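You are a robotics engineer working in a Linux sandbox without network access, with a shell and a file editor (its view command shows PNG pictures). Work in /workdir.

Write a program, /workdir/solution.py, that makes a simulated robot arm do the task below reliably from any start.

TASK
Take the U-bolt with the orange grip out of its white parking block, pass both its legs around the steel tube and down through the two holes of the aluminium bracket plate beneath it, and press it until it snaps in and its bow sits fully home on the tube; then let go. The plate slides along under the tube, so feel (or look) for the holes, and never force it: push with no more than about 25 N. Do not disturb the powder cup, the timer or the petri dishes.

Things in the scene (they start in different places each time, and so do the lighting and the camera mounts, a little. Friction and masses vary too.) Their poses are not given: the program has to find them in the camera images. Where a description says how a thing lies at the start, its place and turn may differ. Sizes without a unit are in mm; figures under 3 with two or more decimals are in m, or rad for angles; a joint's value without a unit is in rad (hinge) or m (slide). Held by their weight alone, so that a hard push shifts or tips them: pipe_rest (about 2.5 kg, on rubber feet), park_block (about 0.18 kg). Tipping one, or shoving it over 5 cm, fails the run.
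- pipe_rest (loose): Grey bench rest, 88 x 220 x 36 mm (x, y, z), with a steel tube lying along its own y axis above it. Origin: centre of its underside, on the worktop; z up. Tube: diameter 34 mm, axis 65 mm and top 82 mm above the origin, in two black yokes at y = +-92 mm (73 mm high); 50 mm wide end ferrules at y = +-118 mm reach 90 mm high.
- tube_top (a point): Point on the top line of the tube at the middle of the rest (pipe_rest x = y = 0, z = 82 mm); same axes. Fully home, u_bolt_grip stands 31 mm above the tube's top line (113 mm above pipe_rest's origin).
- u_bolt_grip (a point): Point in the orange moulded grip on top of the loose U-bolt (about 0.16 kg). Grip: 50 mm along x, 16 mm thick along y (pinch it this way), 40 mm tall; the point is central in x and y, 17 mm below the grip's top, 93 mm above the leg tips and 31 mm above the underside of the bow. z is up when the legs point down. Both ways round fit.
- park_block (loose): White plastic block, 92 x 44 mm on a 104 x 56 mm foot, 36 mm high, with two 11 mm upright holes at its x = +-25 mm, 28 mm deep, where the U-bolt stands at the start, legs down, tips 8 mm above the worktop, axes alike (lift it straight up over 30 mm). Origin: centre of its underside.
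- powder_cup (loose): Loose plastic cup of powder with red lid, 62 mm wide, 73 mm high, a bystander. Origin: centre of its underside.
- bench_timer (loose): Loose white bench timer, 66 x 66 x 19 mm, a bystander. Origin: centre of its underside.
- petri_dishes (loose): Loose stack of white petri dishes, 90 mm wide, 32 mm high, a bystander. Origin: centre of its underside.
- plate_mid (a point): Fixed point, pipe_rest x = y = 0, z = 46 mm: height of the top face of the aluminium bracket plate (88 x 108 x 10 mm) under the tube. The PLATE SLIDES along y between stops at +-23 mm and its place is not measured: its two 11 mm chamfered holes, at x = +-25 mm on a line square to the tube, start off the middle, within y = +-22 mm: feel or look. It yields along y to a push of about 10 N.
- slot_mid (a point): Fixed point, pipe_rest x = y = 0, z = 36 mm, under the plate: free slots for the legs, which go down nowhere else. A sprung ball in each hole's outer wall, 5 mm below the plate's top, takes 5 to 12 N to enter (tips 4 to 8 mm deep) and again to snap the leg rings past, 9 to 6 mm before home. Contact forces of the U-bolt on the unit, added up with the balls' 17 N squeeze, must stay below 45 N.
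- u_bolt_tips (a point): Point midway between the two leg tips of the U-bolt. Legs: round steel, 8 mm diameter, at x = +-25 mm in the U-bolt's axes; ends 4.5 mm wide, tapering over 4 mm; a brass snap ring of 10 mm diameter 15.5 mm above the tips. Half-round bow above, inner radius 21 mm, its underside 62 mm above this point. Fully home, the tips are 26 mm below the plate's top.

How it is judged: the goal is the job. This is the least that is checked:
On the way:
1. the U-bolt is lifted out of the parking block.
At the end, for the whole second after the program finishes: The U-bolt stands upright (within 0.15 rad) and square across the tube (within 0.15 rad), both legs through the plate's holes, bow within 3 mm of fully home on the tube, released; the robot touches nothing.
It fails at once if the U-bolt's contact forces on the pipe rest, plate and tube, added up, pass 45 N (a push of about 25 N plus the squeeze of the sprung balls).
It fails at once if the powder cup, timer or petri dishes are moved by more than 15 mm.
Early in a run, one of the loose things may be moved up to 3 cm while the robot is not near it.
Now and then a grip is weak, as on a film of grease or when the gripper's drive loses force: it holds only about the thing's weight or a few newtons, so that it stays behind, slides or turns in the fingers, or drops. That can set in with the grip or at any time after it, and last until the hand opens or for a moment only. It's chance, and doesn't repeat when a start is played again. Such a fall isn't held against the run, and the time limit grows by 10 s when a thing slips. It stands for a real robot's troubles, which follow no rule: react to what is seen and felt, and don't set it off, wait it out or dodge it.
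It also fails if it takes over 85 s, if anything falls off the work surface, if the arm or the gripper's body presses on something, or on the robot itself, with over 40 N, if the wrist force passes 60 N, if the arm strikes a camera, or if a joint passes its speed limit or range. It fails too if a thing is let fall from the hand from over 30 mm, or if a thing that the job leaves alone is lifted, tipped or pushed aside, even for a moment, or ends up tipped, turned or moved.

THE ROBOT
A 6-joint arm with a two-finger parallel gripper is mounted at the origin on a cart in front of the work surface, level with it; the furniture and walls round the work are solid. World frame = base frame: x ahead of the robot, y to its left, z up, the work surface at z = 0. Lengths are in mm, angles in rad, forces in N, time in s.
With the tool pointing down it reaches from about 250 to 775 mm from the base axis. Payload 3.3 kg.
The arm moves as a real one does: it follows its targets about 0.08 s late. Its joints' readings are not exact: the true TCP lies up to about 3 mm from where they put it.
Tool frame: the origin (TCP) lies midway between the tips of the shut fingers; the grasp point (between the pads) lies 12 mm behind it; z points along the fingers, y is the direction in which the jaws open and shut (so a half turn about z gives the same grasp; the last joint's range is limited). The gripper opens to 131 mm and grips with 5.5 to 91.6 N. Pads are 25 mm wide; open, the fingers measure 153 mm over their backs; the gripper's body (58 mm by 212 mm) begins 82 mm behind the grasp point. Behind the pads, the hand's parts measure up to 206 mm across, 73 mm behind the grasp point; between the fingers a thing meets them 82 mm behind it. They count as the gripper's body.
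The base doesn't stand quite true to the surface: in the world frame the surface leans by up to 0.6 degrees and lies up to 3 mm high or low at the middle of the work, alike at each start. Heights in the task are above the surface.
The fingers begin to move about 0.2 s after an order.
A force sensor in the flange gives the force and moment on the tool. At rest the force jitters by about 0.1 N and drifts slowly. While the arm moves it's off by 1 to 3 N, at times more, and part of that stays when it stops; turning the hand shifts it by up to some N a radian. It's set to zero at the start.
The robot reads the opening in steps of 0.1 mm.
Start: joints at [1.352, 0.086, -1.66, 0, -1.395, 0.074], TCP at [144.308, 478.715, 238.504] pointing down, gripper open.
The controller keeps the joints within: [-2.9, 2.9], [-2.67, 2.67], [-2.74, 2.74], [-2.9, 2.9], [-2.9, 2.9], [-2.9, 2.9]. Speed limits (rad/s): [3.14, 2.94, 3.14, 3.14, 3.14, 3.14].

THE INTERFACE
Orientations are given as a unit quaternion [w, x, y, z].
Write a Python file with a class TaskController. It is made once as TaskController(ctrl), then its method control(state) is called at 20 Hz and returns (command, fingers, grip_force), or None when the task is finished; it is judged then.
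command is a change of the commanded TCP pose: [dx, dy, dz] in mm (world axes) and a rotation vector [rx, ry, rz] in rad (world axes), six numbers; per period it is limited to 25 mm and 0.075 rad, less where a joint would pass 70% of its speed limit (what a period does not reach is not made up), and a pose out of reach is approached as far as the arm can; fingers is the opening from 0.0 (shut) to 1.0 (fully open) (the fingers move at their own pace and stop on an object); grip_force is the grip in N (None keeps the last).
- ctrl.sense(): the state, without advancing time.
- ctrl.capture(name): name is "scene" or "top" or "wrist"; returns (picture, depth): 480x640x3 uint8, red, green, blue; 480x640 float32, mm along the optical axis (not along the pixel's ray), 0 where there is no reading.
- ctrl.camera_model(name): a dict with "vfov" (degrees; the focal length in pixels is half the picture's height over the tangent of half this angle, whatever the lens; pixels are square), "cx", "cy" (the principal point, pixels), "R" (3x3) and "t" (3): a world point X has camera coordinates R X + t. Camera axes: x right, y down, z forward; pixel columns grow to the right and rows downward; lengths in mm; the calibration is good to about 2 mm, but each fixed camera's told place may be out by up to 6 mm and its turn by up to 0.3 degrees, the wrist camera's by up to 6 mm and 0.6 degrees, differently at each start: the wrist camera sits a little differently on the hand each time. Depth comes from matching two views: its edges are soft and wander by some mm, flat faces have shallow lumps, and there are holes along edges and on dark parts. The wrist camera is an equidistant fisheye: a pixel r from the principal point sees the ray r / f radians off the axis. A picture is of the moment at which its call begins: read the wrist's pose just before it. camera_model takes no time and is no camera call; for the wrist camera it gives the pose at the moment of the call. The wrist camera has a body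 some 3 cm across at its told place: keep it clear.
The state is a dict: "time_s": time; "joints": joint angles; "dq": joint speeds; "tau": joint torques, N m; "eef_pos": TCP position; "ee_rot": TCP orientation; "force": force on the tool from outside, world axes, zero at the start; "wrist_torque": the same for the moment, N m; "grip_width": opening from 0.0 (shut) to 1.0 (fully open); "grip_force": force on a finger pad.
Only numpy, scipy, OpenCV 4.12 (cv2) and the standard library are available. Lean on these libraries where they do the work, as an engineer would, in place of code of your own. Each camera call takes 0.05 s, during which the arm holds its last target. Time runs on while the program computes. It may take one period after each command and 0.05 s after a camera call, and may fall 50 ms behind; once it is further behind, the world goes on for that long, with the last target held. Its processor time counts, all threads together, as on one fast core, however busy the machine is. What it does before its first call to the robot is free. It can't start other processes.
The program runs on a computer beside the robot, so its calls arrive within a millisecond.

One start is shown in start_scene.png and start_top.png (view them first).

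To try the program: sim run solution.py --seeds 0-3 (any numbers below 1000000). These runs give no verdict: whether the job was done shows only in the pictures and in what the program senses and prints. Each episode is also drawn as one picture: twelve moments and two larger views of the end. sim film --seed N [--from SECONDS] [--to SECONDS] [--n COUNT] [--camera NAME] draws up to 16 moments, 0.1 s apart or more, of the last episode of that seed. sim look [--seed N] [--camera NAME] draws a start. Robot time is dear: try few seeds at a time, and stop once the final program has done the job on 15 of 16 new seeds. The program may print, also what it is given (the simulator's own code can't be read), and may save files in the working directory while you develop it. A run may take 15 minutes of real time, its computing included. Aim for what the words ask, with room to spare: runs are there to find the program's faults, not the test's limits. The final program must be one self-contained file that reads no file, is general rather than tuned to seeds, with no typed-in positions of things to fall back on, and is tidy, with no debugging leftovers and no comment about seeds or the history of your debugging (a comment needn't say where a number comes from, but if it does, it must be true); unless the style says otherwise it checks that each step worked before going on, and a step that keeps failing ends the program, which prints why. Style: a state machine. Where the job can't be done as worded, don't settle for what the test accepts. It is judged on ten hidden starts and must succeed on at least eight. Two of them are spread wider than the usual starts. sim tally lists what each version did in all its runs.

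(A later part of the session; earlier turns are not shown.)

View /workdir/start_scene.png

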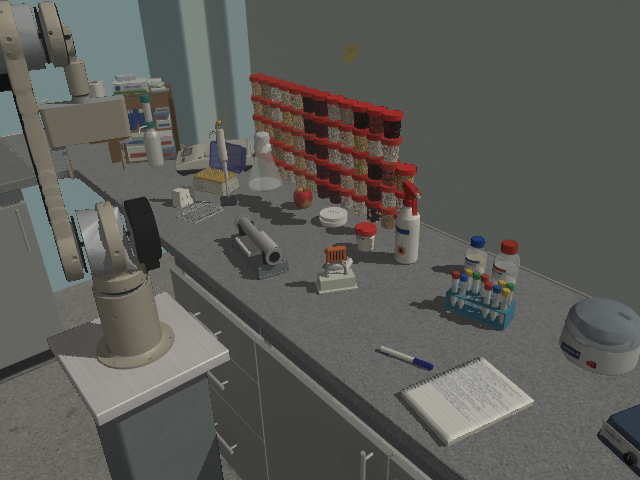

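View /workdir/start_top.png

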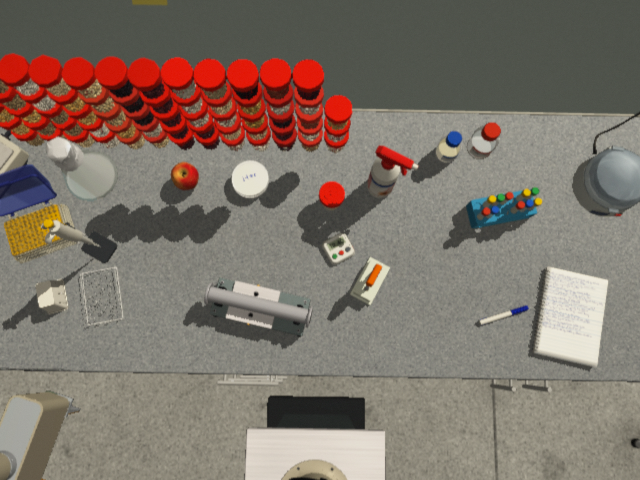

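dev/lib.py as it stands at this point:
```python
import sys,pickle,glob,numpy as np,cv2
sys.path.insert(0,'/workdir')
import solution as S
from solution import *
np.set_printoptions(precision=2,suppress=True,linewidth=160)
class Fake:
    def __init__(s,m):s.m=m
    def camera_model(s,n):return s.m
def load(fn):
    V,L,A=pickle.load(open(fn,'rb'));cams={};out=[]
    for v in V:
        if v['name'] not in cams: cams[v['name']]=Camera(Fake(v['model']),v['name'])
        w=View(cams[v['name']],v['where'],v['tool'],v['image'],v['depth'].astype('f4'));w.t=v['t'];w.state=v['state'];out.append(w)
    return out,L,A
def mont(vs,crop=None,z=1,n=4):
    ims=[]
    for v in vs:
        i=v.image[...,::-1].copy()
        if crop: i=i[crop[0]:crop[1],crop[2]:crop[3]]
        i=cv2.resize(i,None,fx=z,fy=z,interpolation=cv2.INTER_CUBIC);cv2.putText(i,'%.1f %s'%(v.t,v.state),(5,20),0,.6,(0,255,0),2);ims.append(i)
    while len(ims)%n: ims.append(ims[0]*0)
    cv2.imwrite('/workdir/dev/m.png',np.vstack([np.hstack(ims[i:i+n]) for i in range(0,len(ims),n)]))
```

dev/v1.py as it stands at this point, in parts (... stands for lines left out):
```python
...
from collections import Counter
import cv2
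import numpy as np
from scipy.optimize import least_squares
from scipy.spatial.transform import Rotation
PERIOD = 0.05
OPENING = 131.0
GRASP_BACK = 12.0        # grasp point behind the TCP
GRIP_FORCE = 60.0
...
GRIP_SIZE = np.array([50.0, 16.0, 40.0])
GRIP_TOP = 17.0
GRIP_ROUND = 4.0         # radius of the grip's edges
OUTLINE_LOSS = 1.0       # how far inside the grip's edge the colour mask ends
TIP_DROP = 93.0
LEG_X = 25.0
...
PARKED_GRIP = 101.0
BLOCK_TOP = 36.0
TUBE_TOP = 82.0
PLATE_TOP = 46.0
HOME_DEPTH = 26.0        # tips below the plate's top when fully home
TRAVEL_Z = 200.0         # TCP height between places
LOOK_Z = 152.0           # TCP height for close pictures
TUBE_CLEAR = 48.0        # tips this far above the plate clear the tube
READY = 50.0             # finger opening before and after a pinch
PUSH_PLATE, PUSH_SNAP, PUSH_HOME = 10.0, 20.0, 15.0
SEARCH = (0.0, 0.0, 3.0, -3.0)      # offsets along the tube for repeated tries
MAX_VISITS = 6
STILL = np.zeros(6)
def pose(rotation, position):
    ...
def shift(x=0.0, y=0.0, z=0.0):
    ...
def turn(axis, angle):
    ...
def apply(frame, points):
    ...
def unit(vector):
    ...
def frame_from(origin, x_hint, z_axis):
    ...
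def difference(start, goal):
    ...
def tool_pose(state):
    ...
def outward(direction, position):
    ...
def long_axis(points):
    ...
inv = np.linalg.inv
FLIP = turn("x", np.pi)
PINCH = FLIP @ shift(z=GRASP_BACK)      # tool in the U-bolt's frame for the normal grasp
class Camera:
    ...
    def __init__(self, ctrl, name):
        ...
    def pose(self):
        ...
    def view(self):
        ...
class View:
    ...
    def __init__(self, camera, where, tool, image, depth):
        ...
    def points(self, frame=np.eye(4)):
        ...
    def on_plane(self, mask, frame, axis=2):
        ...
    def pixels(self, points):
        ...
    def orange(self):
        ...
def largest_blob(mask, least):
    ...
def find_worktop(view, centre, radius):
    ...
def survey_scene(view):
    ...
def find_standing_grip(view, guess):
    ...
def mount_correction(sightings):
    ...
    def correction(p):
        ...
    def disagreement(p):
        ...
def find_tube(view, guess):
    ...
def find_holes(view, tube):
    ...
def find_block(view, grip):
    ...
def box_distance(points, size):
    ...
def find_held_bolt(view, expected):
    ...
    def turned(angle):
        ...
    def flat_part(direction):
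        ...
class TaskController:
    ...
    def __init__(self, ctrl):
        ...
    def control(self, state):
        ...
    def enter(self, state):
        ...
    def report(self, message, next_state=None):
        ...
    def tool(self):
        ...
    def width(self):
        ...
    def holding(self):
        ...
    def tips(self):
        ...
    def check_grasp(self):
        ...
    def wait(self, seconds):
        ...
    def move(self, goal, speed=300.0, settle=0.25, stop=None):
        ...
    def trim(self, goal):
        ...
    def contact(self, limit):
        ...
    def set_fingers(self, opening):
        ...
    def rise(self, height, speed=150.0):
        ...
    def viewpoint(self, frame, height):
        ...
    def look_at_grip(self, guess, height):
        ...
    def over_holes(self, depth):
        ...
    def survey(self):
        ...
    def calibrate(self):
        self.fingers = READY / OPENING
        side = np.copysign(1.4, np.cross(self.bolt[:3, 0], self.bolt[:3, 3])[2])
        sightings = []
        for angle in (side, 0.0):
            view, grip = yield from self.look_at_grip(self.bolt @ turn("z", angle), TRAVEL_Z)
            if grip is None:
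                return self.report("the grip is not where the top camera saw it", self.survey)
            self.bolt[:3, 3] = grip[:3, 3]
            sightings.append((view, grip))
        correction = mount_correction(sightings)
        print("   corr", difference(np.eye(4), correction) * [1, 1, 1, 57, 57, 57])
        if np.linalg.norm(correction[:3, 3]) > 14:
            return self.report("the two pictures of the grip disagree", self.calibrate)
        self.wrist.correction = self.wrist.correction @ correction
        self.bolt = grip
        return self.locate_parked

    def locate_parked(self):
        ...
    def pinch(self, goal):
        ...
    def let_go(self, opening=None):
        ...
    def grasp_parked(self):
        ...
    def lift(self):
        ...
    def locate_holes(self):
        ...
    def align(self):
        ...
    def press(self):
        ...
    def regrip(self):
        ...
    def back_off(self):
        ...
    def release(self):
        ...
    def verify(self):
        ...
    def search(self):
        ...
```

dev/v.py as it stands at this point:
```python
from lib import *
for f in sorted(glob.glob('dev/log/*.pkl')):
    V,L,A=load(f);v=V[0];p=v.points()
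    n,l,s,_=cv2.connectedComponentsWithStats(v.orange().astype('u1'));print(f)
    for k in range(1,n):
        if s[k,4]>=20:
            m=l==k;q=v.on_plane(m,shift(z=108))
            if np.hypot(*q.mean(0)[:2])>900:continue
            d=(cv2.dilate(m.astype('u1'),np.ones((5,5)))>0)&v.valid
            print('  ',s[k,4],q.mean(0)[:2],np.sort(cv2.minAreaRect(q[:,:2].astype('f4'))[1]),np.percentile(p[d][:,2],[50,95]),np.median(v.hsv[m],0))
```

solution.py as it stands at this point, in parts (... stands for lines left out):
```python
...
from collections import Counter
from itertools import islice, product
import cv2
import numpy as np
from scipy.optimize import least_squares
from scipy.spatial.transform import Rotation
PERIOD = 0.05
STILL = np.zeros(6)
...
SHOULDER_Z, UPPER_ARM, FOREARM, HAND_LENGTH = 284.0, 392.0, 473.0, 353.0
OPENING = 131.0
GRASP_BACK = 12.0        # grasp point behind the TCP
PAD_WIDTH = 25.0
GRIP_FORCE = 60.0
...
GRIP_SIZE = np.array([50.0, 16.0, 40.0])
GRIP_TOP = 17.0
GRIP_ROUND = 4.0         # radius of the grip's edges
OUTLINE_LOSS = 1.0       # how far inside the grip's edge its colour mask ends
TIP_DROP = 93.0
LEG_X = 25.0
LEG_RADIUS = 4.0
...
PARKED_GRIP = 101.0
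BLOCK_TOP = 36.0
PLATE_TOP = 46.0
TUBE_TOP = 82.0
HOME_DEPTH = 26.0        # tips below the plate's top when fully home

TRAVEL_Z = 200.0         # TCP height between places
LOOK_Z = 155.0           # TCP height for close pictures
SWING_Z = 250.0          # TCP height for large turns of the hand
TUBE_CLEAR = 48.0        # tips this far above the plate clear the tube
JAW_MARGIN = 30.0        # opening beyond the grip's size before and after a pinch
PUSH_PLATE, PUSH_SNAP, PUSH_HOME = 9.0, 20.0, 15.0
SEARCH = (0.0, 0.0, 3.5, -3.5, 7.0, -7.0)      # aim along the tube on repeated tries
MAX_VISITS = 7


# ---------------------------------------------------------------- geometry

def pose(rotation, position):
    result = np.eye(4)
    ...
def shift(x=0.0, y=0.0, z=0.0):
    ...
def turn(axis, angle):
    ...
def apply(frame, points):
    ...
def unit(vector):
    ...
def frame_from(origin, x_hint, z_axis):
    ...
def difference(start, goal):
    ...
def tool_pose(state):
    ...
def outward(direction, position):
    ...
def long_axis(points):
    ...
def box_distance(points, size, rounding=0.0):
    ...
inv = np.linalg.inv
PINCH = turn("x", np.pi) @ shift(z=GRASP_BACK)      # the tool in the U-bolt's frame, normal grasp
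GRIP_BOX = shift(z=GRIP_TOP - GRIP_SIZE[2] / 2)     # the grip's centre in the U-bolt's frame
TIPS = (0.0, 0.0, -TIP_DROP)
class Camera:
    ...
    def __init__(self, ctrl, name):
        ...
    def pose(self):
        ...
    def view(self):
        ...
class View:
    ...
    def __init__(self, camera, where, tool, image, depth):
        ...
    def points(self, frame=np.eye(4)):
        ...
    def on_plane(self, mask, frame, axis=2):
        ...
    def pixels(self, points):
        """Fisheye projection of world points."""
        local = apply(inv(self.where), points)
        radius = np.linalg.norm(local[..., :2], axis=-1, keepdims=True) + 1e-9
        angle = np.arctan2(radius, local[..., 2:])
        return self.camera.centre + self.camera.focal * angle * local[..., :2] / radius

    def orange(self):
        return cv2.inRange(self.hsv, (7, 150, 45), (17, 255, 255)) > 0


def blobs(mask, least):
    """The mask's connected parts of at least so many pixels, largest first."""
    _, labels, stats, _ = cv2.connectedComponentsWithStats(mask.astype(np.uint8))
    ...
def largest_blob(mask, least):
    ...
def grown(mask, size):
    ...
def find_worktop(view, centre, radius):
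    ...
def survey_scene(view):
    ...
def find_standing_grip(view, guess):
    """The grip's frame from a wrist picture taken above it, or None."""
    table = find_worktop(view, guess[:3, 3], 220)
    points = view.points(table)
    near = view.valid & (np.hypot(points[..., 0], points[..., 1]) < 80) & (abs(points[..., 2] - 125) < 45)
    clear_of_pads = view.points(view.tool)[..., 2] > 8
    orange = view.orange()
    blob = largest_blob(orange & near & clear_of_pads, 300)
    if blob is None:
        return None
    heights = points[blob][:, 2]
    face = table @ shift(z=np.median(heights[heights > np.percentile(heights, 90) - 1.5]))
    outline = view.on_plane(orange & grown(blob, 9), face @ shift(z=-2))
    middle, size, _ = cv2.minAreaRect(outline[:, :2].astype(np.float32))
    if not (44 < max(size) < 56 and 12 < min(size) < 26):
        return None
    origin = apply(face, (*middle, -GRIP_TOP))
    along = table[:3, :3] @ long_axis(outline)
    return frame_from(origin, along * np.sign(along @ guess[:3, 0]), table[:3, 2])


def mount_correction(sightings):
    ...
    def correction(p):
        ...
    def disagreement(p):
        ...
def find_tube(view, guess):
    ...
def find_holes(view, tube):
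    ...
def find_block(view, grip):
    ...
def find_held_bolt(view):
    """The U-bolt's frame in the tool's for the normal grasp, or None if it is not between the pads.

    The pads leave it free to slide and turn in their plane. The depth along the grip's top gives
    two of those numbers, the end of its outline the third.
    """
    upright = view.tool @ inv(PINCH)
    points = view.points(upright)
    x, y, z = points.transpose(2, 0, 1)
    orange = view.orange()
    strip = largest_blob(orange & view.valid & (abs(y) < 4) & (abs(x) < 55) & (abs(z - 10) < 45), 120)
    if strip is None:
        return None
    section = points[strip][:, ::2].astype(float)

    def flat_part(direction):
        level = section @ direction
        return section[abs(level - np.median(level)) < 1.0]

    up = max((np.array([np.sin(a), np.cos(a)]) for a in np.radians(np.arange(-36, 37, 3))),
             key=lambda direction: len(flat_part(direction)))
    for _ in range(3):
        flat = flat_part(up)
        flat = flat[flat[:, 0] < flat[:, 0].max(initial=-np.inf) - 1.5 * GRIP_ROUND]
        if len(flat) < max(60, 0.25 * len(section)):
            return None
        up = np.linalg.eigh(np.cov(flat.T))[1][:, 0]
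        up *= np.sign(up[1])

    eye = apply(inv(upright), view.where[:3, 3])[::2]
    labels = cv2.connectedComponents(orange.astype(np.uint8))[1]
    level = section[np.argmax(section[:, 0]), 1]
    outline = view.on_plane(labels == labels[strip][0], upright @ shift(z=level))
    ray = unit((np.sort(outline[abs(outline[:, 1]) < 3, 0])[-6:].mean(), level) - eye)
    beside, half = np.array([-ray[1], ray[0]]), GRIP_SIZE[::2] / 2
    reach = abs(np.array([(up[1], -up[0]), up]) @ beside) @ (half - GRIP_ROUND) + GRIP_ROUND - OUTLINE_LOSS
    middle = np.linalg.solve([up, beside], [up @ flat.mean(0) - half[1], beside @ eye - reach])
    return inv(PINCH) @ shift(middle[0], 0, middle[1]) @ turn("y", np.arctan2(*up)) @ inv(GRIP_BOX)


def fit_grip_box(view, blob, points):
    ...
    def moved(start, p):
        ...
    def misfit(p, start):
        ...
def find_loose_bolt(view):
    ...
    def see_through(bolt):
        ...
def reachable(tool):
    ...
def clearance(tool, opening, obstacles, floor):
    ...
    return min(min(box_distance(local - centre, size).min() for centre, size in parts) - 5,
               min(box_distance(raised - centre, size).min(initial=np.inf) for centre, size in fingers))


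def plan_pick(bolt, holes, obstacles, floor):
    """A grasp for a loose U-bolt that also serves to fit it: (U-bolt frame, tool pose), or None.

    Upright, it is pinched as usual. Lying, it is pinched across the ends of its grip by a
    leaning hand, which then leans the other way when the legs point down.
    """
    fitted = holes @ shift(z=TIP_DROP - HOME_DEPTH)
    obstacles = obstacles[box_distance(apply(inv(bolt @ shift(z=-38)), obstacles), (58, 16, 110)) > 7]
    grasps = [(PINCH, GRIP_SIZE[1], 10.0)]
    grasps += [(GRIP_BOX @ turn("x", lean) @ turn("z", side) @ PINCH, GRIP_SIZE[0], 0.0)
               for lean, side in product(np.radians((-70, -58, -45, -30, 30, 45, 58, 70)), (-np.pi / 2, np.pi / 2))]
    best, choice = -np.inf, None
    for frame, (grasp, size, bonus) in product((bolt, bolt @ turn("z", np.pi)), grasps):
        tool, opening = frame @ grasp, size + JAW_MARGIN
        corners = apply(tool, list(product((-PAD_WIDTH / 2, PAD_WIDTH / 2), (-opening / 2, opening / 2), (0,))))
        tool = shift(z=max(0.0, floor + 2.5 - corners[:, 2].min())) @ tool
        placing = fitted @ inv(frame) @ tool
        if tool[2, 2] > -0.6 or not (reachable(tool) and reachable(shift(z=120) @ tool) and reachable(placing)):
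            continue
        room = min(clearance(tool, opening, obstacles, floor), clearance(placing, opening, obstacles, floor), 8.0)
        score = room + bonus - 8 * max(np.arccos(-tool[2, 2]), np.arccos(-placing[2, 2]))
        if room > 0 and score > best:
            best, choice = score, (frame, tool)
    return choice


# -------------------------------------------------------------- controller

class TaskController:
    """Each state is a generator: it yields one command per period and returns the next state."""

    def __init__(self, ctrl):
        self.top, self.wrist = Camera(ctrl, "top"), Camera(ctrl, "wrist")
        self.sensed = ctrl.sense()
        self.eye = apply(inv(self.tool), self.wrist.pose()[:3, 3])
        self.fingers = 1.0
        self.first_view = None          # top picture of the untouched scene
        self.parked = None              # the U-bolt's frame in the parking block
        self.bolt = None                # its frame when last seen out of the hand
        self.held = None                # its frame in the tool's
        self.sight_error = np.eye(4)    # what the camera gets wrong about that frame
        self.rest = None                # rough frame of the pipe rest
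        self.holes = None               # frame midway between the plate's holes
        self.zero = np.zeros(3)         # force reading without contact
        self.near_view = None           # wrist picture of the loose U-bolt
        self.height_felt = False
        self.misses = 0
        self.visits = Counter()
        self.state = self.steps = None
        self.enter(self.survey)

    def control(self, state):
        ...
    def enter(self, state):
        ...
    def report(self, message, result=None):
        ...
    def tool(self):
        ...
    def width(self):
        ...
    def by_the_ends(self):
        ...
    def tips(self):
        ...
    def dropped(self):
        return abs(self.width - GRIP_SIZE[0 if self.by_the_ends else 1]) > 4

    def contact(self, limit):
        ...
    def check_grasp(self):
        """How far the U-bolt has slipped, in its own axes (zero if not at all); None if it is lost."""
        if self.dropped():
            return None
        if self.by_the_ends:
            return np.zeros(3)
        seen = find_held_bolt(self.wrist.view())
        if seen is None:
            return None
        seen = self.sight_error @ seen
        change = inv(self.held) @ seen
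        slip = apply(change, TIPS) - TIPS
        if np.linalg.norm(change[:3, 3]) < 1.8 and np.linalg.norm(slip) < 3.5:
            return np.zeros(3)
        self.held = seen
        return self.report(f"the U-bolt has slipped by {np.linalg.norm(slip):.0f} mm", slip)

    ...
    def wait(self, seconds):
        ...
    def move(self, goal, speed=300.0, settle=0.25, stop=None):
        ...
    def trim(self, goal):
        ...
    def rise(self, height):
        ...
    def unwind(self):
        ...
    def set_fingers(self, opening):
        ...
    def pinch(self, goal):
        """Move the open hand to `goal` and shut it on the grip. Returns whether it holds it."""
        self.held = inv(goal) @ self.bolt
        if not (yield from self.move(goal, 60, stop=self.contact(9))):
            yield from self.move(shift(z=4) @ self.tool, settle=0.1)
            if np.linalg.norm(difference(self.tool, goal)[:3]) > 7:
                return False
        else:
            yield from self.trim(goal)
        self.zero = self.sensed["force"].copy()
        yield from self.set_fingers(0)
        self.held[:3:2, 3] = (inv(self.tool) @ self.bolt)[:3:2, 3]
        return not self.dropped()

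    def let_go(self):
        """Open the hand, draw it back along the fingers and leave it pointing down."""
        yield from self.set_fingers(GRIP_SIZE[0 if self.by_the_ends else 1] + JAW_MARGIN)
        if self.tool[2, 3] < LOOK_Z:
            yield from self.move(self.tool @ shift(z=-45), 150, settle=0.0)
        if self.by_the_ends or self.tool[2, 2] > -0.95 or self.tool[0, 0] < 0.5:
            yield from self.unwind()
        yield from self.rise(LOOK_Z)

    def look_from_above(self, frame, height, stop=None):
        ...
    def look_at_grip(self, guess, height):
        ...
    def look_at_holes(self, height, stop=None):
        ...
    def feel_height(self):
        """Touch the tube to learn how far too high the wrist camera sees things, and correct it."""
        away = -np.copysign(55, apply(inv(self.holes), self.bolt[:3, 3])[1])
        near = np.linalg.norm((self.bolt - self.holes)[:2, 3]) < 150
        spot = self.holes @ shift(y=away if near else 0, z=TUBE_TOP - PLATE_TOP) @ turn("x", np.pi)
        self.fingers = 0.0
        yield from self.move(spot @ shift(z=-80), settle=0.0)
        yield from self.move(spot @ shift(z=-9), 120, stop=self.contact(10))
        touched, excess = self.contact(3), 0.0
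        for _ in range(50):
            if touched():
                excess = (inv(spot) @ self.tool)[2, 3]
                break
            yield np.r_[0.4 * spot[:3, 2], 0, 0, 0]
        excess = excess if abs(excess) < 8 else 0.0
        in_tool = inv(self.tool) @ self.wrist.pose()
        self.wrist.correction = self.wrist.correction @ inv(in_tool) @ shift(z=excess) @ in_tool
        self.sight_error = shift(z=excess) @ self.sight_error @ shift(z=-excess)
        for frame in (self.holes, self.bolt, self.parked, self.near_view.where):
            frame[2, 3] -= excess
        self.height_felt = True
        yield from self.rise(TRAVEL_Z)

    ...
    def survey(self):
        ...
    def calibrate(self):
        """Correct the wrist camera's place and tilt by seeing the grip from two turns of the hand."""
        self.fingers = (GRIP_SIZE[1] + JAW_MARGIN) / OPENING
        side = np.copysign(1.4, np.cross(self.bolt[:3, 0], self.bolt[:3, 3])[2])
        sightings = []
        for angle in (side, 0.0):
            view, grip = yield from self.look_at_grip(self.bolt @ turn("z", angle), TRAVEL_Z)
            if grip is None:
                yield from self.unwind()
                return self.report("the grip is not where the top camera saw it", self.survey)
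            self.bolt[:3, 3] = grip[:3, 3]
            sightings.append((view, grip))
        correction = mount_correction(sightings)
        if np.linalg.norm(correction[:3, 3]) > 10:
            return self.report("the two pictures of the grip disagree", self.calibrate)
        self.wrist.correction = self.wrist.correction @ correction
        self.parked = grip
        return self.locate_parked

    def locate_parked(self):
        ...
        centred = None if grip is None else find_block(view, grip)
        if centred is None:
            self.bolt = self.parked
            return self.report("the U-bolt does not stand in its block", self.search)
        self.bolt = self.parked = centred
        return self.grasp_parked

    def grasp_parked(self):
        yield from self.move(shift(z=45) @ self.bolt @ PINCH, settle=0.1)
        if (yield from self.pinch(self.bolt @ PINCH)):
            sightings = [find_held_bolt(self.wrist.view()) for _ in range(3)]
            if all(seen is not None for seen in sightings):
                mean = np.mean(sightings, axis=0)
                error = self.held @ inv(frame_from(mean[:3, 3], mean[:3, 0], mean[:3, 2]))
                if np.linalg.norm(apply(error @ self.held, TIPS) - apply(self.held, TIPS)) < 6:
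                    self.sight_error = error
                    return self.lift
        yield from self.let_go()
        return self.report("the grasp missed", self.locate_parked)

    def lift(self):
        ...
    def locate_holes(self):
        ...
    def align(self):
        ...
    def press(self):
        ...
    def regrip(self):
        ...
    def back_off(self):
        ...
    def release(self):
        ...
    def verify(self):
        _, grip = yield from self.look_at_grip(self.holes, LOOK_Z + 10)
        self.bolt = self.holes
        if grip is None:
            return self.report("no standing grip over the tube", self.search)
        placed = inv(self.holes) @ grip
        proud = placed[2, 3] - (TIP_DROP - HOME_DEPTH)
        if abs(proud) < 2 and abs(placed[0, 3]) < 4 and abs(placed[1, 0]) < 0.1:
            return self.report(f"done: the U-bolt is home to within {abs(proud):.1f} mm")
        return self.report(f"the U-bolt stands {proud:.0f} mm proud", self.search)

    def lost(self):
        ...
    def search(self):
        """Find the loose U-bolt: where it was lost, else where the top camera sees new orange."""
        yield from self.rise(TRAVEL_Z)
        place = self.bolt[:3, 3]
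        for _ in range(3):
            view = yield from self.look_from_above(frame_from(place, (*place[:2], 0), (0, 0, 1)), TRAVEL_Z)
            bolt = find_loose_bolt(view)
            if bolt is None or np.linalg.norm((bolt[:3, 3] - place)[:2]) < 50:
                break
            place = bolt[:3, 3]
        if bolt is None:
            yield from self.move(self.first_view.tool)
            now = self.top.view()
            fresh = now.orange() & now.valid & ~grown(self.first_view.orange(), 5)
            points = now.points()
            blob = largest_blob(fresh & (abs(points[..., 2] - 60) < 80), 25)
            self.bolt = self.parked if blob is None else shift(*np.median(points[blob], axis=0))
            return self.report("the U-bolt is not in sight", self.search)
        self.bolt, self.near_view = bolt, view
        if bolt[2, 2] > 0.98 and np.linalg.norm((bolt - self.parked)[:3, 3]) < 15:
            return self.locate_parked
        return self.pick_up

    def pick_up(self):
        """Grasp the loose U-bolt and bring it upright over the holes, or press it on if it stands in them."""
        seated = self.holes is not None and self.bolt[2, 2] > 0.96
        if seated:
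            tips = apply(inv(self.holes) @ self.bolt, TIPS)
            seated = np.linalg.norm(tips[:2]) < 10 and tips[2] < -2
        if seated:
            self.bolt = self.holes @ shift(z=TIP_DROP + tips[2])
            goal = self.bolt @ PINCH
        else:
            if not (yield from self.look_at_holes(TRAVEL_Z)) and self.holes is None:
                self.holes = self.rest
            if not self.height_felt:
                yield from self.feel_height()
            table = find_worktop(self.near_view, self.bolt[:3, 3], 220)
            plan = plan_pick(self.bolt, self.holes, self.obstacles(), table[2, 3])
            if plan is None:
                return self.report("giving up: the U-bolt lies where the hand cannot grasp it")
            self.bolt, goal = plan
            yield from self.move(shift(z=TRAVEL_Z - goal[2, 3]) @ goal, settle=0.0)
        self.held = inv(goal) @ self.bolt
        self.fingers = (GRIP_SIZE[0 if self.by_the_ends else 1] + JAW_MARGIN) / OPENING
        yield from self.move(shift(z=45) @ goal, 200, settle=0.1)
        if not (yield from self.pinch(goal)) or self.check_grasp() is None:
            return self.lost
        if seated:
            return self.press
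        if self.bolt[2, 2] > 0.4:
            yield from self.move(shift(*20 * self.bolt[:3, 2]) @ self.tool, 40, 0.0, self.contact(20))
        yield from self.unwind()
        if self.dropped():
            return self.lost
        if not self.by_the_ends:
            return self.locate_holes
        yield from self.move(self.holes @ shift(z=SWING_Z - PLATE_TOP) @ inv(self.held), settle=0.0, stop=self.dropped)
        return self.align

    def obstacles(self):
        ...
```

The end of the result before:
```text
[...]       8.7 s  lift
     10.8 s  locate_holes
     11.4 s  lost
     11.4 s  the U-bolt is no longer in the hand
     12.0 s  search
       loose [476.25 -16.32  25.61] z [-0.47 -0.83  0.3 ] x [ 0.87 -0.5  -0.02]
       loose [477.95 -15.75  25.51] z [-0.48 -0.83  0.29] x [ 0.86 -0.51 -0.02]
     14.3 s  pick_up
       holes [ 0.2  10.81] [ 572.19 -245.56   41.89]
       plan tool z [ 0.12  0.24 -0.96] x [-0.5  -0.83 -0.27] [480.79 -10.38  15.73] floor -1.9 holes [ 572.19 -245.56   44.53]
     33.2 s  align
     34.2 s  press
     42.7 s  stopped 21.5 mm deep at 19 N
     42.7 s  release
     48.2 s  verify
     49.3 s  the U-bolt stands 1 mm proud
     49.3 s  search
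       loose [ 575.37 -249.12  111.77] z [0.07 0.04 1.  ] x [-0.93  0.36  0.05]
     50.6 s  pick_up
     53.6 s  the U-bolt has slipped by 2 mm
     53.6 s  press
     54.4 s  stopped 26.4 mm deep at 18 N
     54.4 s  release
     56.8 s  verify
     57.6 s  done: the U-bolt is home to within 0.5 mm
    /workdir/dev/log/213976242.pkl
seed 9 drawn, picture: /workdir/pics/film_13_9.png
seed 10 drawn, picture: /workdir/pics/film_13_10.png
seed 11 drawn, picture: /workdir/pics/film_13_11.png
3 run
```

```bash
cd /workdir; cat > dev/v.py <<'E'
from lib import *
V,L,A=load('dev/log/213982293.pkl');vs=[v for v in V if v.state=='grasp_parked'][-1:]
print(A['held'],find_held_bolt(vs[0]));v=vs[0]
print(v.hsv[255:300:3,345]);print(v.hsv[310,325:390:2])
V2,L,A=load('dev/log/213938930.pkl');V3,L3,A=load('dev/log/213976242.pkl')
mont(vs+[v for v in V2+V3 if v.state in('search','verify')],n=3)
for s in L3:
    if 36<s['time_s']<45 and int(s['time_s']*20)%6==0: print(round(s['time_s'],1),s['eef_pos'],s['force'],s['wrist_torque'],s['grip_width']*131)
E
python3 dev/v.py
```

View /workdir/dev/m.png

View /workdir/pics/film_13_11.png

```text
[[  1.    -0.     0.    -0.21]
 [  0.    -1.     0.     0.  ]
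 [  0.    -0.    -1.   -11.61]
 [  0.     0.     0.     1.  ]] [[  1.     0.     0.    -7.47]
 [ -0.    -1.     0.     0.  ]
 [  0.    -0.    -1.   -12.45]
 [  0.     0.     0.     1.  ]]
[[ 10 140 126]
 [ 10 167 159]
 [ 11 197 207]
 [ 11 188 217]
 [ 12 189 212]
 [ 13 197 215]
 [ 13 202 216]
 [ 13 196 217]
 [ 14 201 217]
 [ 14 211 215]
 [ 14 211 215]
 [ 14 207 216]
 [ 14 208 217]
 [ 14 214 214]
 [ 13 210 206]]
[[  7  30  76]
 [  8  26  79]
 [  8  26  80]
 [ 11  35  80]
 [ 16 110 100]
 [ 16 168 111]
 [ 18 166 115]
 [ 18 179 120]
 [ 13 194 134]
 [ 11 191 148]
 [ 12 201 150]
 [ 12 205 154]
 [ 11 198 152]
 [ 11 189 154]
 [ 12 200 149]
 [ 12 201 151]
 [ 12 201 152]
 [ 12 206 152]
 [ 13 208 148]
 [ 12 208 148]
 [ 13 216 138]
 [ 13 213 129]
 [ 11 187 113]
 [ 14 151  88]
 [ 15 156  93]
 [ 16 154  91]
 [ 18 158  87]
 [ 16 158  89]
 [ 14 149  91]
 [ 17 168 114]
 [ 18 174 113]
 [ 15 107  93]
 [ 21  24  75]]
36.0 [ 577.06 -238.05  153.74] [ 6.76 -4.85  0.41] [-1.18 -1.37 -1.42] 50.95997865528282
36.3 [ 577.76 -238.23  151.93] [ 6.29 -4.11 -1.  ] [-1.34 -1.16 -1.3 ] 50.95997865528282
36.6 [ 578.92 -238.57  147.11] [ 6.65 -4.63 -2.18] [-1.52 -1.13 -1.37] 50.95997865528282
36.9 [ 579.29 -238.29  140.91] [ 4.08 -4.16 -2.65] [-1.41 -0.61 -0.91] 50.95997865528282
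37.2 [ 579.52 -238.49  135.91] [ 0.99 -2.13 -3.21] [-1.34  0.09 -0.3 ] 50.95997865528282
37.5 [ 580.06 -239.03  134.03] [-0.97 -1.8  -2.21] [-1.01  0.35  0.03] 50.95997865528282
37.8 [ 580.24 -238.76  131.54] [ 5.94 -4.26  0.44] [-1.06 -1.27 -1.28] 50.95997865528282
38.1 [ 580.39 -238.8   130.65] [ 8.12 -4.77  2.52] [-0.88 -1.87 -1.7 ] 50.95997865528282
38.4 [ 581.   -239.13  129.23] [ 7.93 -5.17 -1.6 ] [-1.56 -1.49 -1.64] 50.95997865528282
38.7 [ 581.48 -239.45  127.14] [ 5.82 -4.3  -0.9 ] [-1.26 -1.08 -1.29] 50.95997865528282
39.0 [ 581.91 -239.4   126.06] [ 4.13 -3.46 -0.45] [-1.07 -0.64 -0.9 ] 50.95997865528282
39.3 [ 582.51 -239.49  124.54] [ 2.81 -2.2  -1.07] [-1.07 -0.3  -0.6 ] 50.95997865528282
39.6 [ 582.79 -239.42  123.15] [ 3.1  -2.68 -0.97] [-0.99 -0.42 -0.74] 50.95997865528282
39.9 [ 582.99 -239.47  121.27] [ 2.29 -2.22  2.03] [-0.36 -0.44 -0.62] 50.95997865528282
40.2 [ 583.   -239.69  118.86] [ 1.73 -0.86 -0.25] [-0.64 -0.23 -0.36] 50.95997865528282
40.5 [ 583.07 -239.73  116.98] [ 0.88 -0.47  0.78] [-0.4  -0.12 -0.16] 50.95997865528282
40.8 [ 583.02 -239.89  114.65] [-0.68 -0.69 -0.89] [-0.55  0.23  0.08] 50.95997865528282
41.1 [ 583.15 -239.99  112.67] [-1.05 -0.07  0.03] [-0.35  0.37  0.21] 50.95997865528282
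41.4 [ 583.34 -240.08  110.74] [-1.45 -0.38  0.15] [-0.32  0.35  0.26] 50.95997865528282
41.7 [ 583.32 -239.99  108.44] [-1.5  -0.66 -0.94] [-0.53  0.33  0.2 ] 50.95997865528282
42.0 [ 582.99 -239.72  107.02] [-3.82 -0.04  7.62] [0.87 0.29 0.6 ] 50.95997865528282
42.3 [ 582.79 -239.51  106.77] [-3.94 -0.57 11.74] [1.56 0.2  0.69] 50.95997865528282
42.6 [ 582.67 -239.36  106.68] [-3.51 -1.11 14.54] [ 1.94 -0.04  0.58] 50.95997865528282
42.9 [ 582.62 -239.31  106.66] [-3.32 -1.4  15.34] [ 2.03 -0.09  0.54] 50.95997865528282
43.2 [ 582.62 -239.3   106.65] [-3.68 -1.23 14.83] [ 1.97 -0.07  0.57] 50.95997865528282
43.5 [ 582.65 -239.31  106.64] [-2.85 -1.47 13.5 ] [ 1.76 -0.09  0.4 ] 50.95997865528282
43.8 [ 582.23 -239.16  105.55] [-0.99 -1.76 -1.95] [-1.05  0.35  0.  ] 78.13863393810033
44.1 [ 582.28 -239.31  106.32] [ 0.14 -0.76 -3.26] [-1.05  0.33 -0.02] 80.02604055496266
44.4 [ 574.71 -264.98  127.23] [-1.17 -2.34 -0.97] [-0.99  0.32 -0.  ] 80.02604055496266
44.7 [ 569.43 -276.35  132.41] [-0.2  -1.2  -2.68] [-1.06  0.33  0.  ] 80.02604055496266
```

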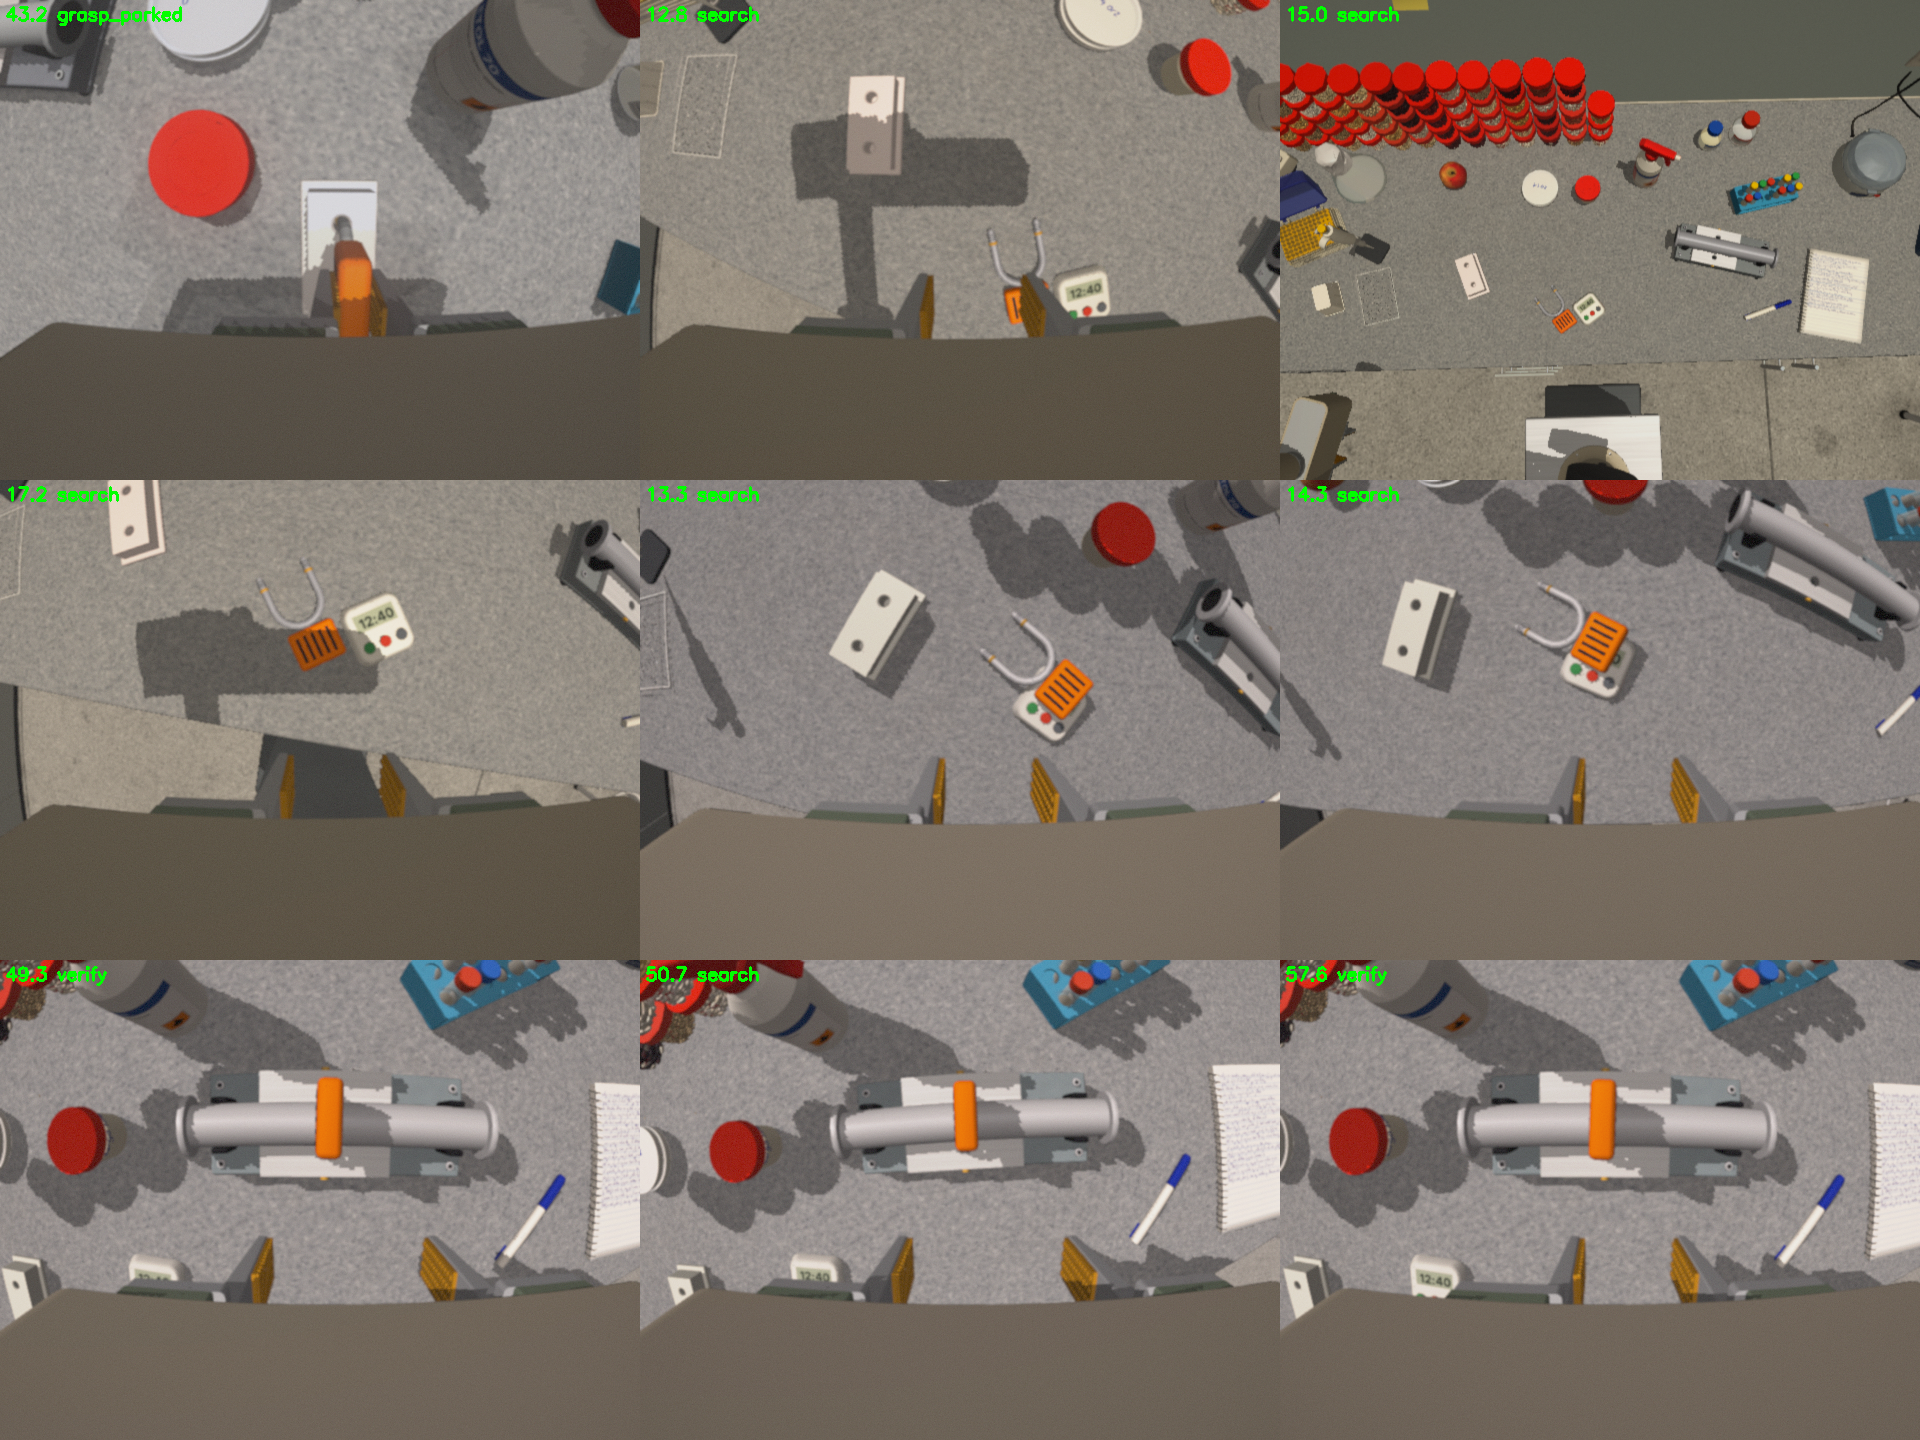

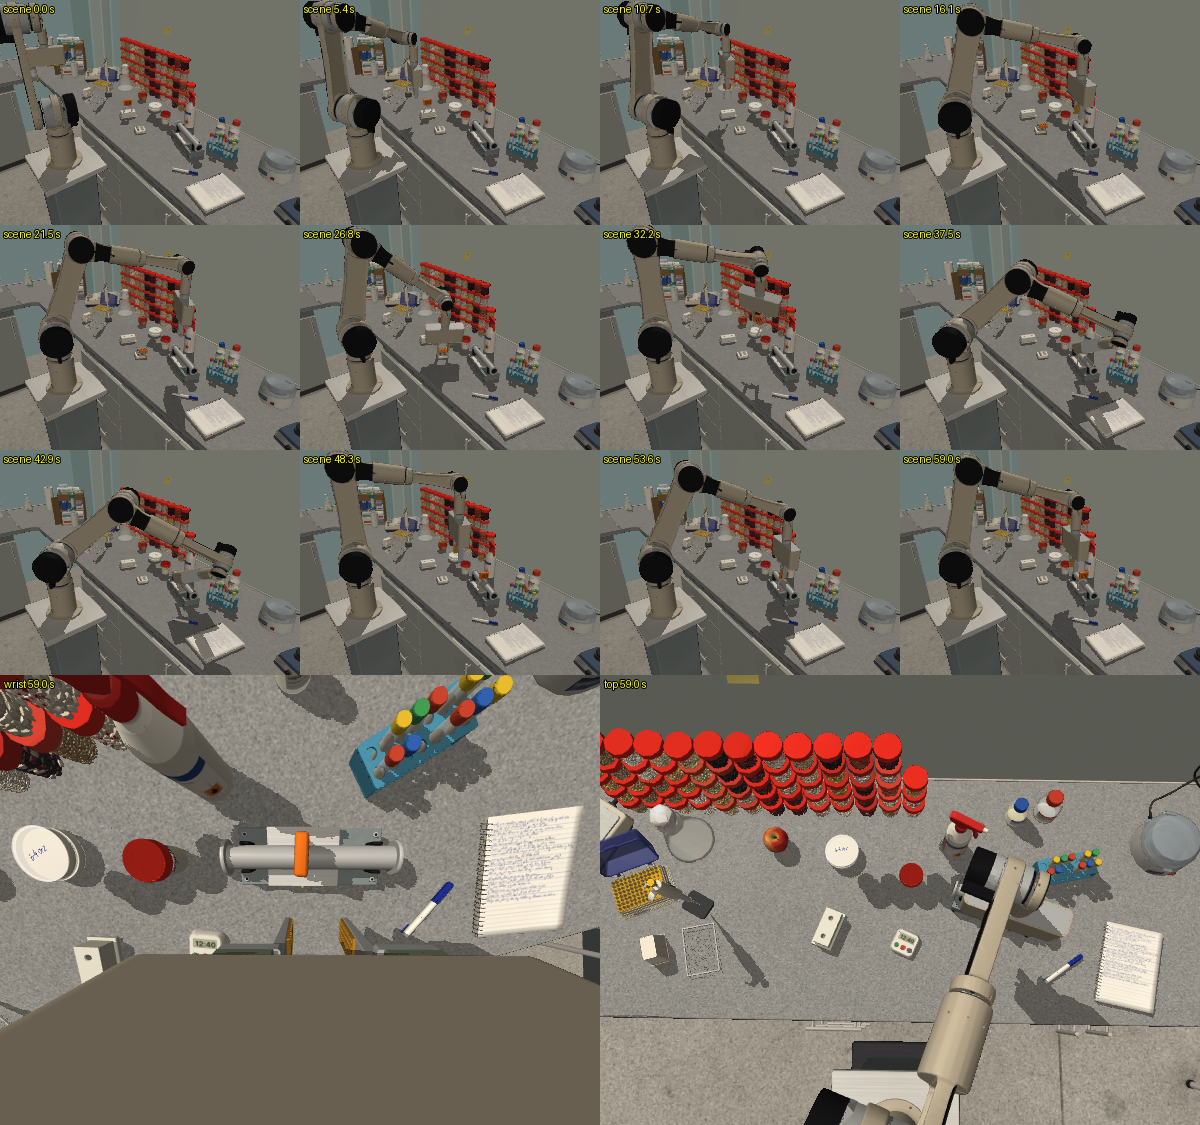

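```bash
cd /workdir; python3 - <<'E'
s=open('solution.py').read()
def rep(a,b):
    global s
    assert s.count(a)==1,a
    s=s.replace(a,b)
rep('''    def orange(self):
        return cv2.inRange(self.hsv, (7, 150, 45), (17, 255, 255)) > 0''','''    def orange(self, saturation=140):
        return cv2.inRange(self.hsv, (6, saturation, 45), (18, 255, 255)) > 0''')
rep("    orange = view.orange()\n    strip","    orange = view.orange(saturation=100)\n    strip")
rep("""        if np.linalg.norm(change[:3, 3]) < 1.8 and np.linalg.norm(slip) < 3.5:""","""        if abs(change[2, 3]) < 1.5 and abs(change[0, 2]) < 0.035:""")
rep("""                error = self.held @ inv(frame_from(mean[:3, 3], mean[:3, 0], mean[:3, 2]))
                if np.linalg.norm(apply(error @ self.held, TIPS) - apply(self.held, TIPS)) < 6:
                    self.sight_error = error
""","""                if abs(mean[2, 3] - self.held[2, 3]) < 5 and abs(mean[0, 2]) < 0.08:
                    self.sight_error = self.held @ inv(frame_from(mean[:3, 3], mean[:3, 0], mean[:3, 2]))
""")
a=s.index("    grasps = [(PINCH");b=s.index("# -------------------------------------------------------------- controller")
s=s[:a]+'''    grasps = [(PINCH, GRIP_SIZE[1], 10.0)]
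    for (height, size, bonus), lean, side in product(END_GRASPS, np.radians((-70, -58, -45, -30, 30, 45, 58, 70)), (-1, 1)):
        grasps.append((shift(z=height) @ turn("x", lean) @ turn("z", side * np.pi / 2) @ PINCH, size, bonus))
    best, choice = -np.inf, None
    for frame, (grasp, size, bonus) in product((bolt, bolt @ turn("z", np.pi)), grasps):
        tool = frame @ grasp
        corners = apply(tool, list(product((-PAD_WIDTH / 2, PAD_WIDTH / 2), (-size / 2 - 10, size / 2 + 10), (0,))))
        raised = max(0.0, floor + 1.5 - corners[:, 2].min())
        tool = shift(z=raised) @ tool
        placing = fitted @ inv(frame) @ tool
        if tool[2, 2] > -0.6 or not (reachable(tool) and reachable(shift(z=120) @ tool) and reachable(placing)):
            continue
        lean = max(np.arccos(-tool[2, 2]), np.arccos(-placing[2, 2]))
        for margin in (JAW_MARGIN, 12.0):
            if 8 + bonus + margin / 6 - 8 * lean <= best:
                continue
            room = min(8.0, *(clearance(at, size + margin, obstacles, floor) for at in (tool, placing)))
            score = room + bonus + margin / 6 - 8 * lean
            if room > 0 and score > best:
                best, choice = score, (frame, tool, size, size + margin)
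    return choice


'''+s[b:]
rep("        raised = max(0.0, floor + 1.5 - corners[:, 2].min())\n        tool = shift(z=raised) @ tool\n","        tool = shift(z=max(0.0, floor + 1.5 - corners[:, 2].min())) @ tool\n")
rep("(U-bolt frame, tool pose), or None.","(its frame, tool pose, size, opening) or None.")
rep("across the ends of its grip by a\n    leaning hand,","across its width by a\n    leaning hand,")
rep("MAX_VISITS = 7","# Places to pinch a lying U-bolt across its width: (height on it, width there, preference).\nEND_GRASPS = ((-3.0, 50.0, 0.0), (8.0, 50.0, -3.0), (-14.0, 50.0, -3.0), (-48.0, 58.0, -12.0))\nMAX_VISITS = 7")
rep("return abs(self.width - GRIP_SIZE[0 if self.by_the_ends else 1]) > 4","return abs(self.width - self.held_size) > 4")
rep("yield from self.set_fingers(GRIP_SIZE[0 if self.by_the_ends else 1] + JAW_MARGIN)","yield from self.set_fingers(self.opening)")
rep("        self.sight_error = np.eye(4) ","        self.held_size = GRIP_SIZE[1]   # its size between the pads\n        self.opening = READY            # finger opening before and after the pinch\n        self.sight_error = np.eye(4) ")
rep("PUSH_PLATE, PUSH_SNAP","READY = GRIP_SIZE[1] + JAW_MARGIN\nPUSH_PLATE, PUSH_SNAP") if False else None
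rep("PUSH_PLATE, PUSH_SNAP, PUSH_HOME = ","READY = GRIP_SIZE[1] + JAW_MARGIN\nPUSH_PLATE, PUSH_SNAP, PUSH_HOME = ")
rep("        self.fingers = (GRIP_SIZE[1] + JAW_MARGIN) / OPENING\n        side","        side")
rep("    def grasp_parked(self):\n","    def grasp_parked(self):\n        self.held_size, self.opening = GRIP_SIZE[1], READY\n        self.fingers = READY / OPENING\n")
rep("            goal = self.bolt @ PINCH\n","            goal, self.held_size, self.opening = self.bolt @ PINCH, GRIP_SIZE[1], READY\n")
rep("self.bolt, goal = plan","self.bolt, goal, self.held_size, self.opening = plan")
rep("""        self.held = inv(goal) @ self.bolt
        self.fingers = (GRIP_SIZE[0 if self.by_the_ends else 1] + JAW_MARGIN) / OPENING
        yield from self.move(shift(z=45) @ goal, 200, settle=0.1)
""","""        self.fingers = self.opening / OPENING
        yield from self.move(shift(z=45) @ goal, 200, settle=0.3)
""")
rep("abs(placed[0, 3]) < 4 and","abs(placed[0, 3]) < 5 and abs(placed[1, 3]) < 9 and")
rep('f"the U-bolt stands {proud:.0f} mm proud"','f"the U-bolt stands askew or proud ({proud:.1f} mm)"')
rep("""        side = np.copysign(1.4""","""        self.fingers = READY / OPENING
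        side = np.copysign(1.4""")
rep("        yield from self.rise(TRAVEL_Z)\n        place =","        self.fingers = 1.0\n        yield from self.rise(TRAVEL_Z)\n        place =")
rep("""        yield from self.move(shift(z=45) @ self.bolt @ PINCH, settle=0.1)""","""        yield from self.move(shift(z=45) @ self.bolt @ PINCH, settle=0.2)""")
open('solution.py','w').write(s)
E
cat > dev/v.py <<'E'
from lib import *
import time
for f in sorted(glob.glob('dev/log/*.pkl')):
    V,L,A=load(f);r=[find_held_bolt(v) for v in V if v.state in('grasp_parked','lift','align','press')]
    r=np.array([[h[0,3],h[2,3],57*h[0,2]] for h in r if h is not None])
    if len(r):print(f,len(r),np.median(r,0),np.ptp(r,axis=0))
V,L,A=load('dev/log/213938930.pkl')
class C: pass
c=C();c.near_view=[v for v in V if v.state=='search'][-1];c.first_view=V[0];c.bolt=find_loose_bolt(c.near_view);c.parked=A['parked']
o=TaskController.obstacles(c);t=time.time();print(len(o),plan_pick(c.bolt,A['holes'],o,find_worktop(c.near_view,c.bolt[:3,3],220)[2,3]),time.time()-t)
E
python3 dev/v.py
```

```text
dev/log/213521964.pkl 20 [ -0.67 -11.7   -0.02] [0.32 0.17 0.9 ]
dev/log/213525327.pkl 20 [  0.15 -12.1    0.21] [0.16 0.12 0.56]
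dev/log/213526068.pkl 13 [1.23 4.44 0.5 ] [ 2.63 17.5   1.52]
dev/log/213802579.pkl 10 [ -0.33 -13.01   0.24] [0.26 0.16 0.61]
dev/log/213803781.pkl 10 [ -0.46 -11.75   0.39] [0.3  0.18 1.02]
dev/log/213811346.pkl 11 [  0.72 -14.73   0.48] [0.25 0.13 0.94]
dev/log/213938930.pkl 5 [ -0.12 -11.87   0.03] [0.09 0.11 0.39]
dev/log/213976242.pkl 6 [  0.22 -12.02   0.1 ] [3.8  0.47 2.96]
dev/log/213982293.pkl 21 [ -0.02 -11.69   0.19] [1.89 1.09 0.65]
25706 None 1.2460806369781494
```

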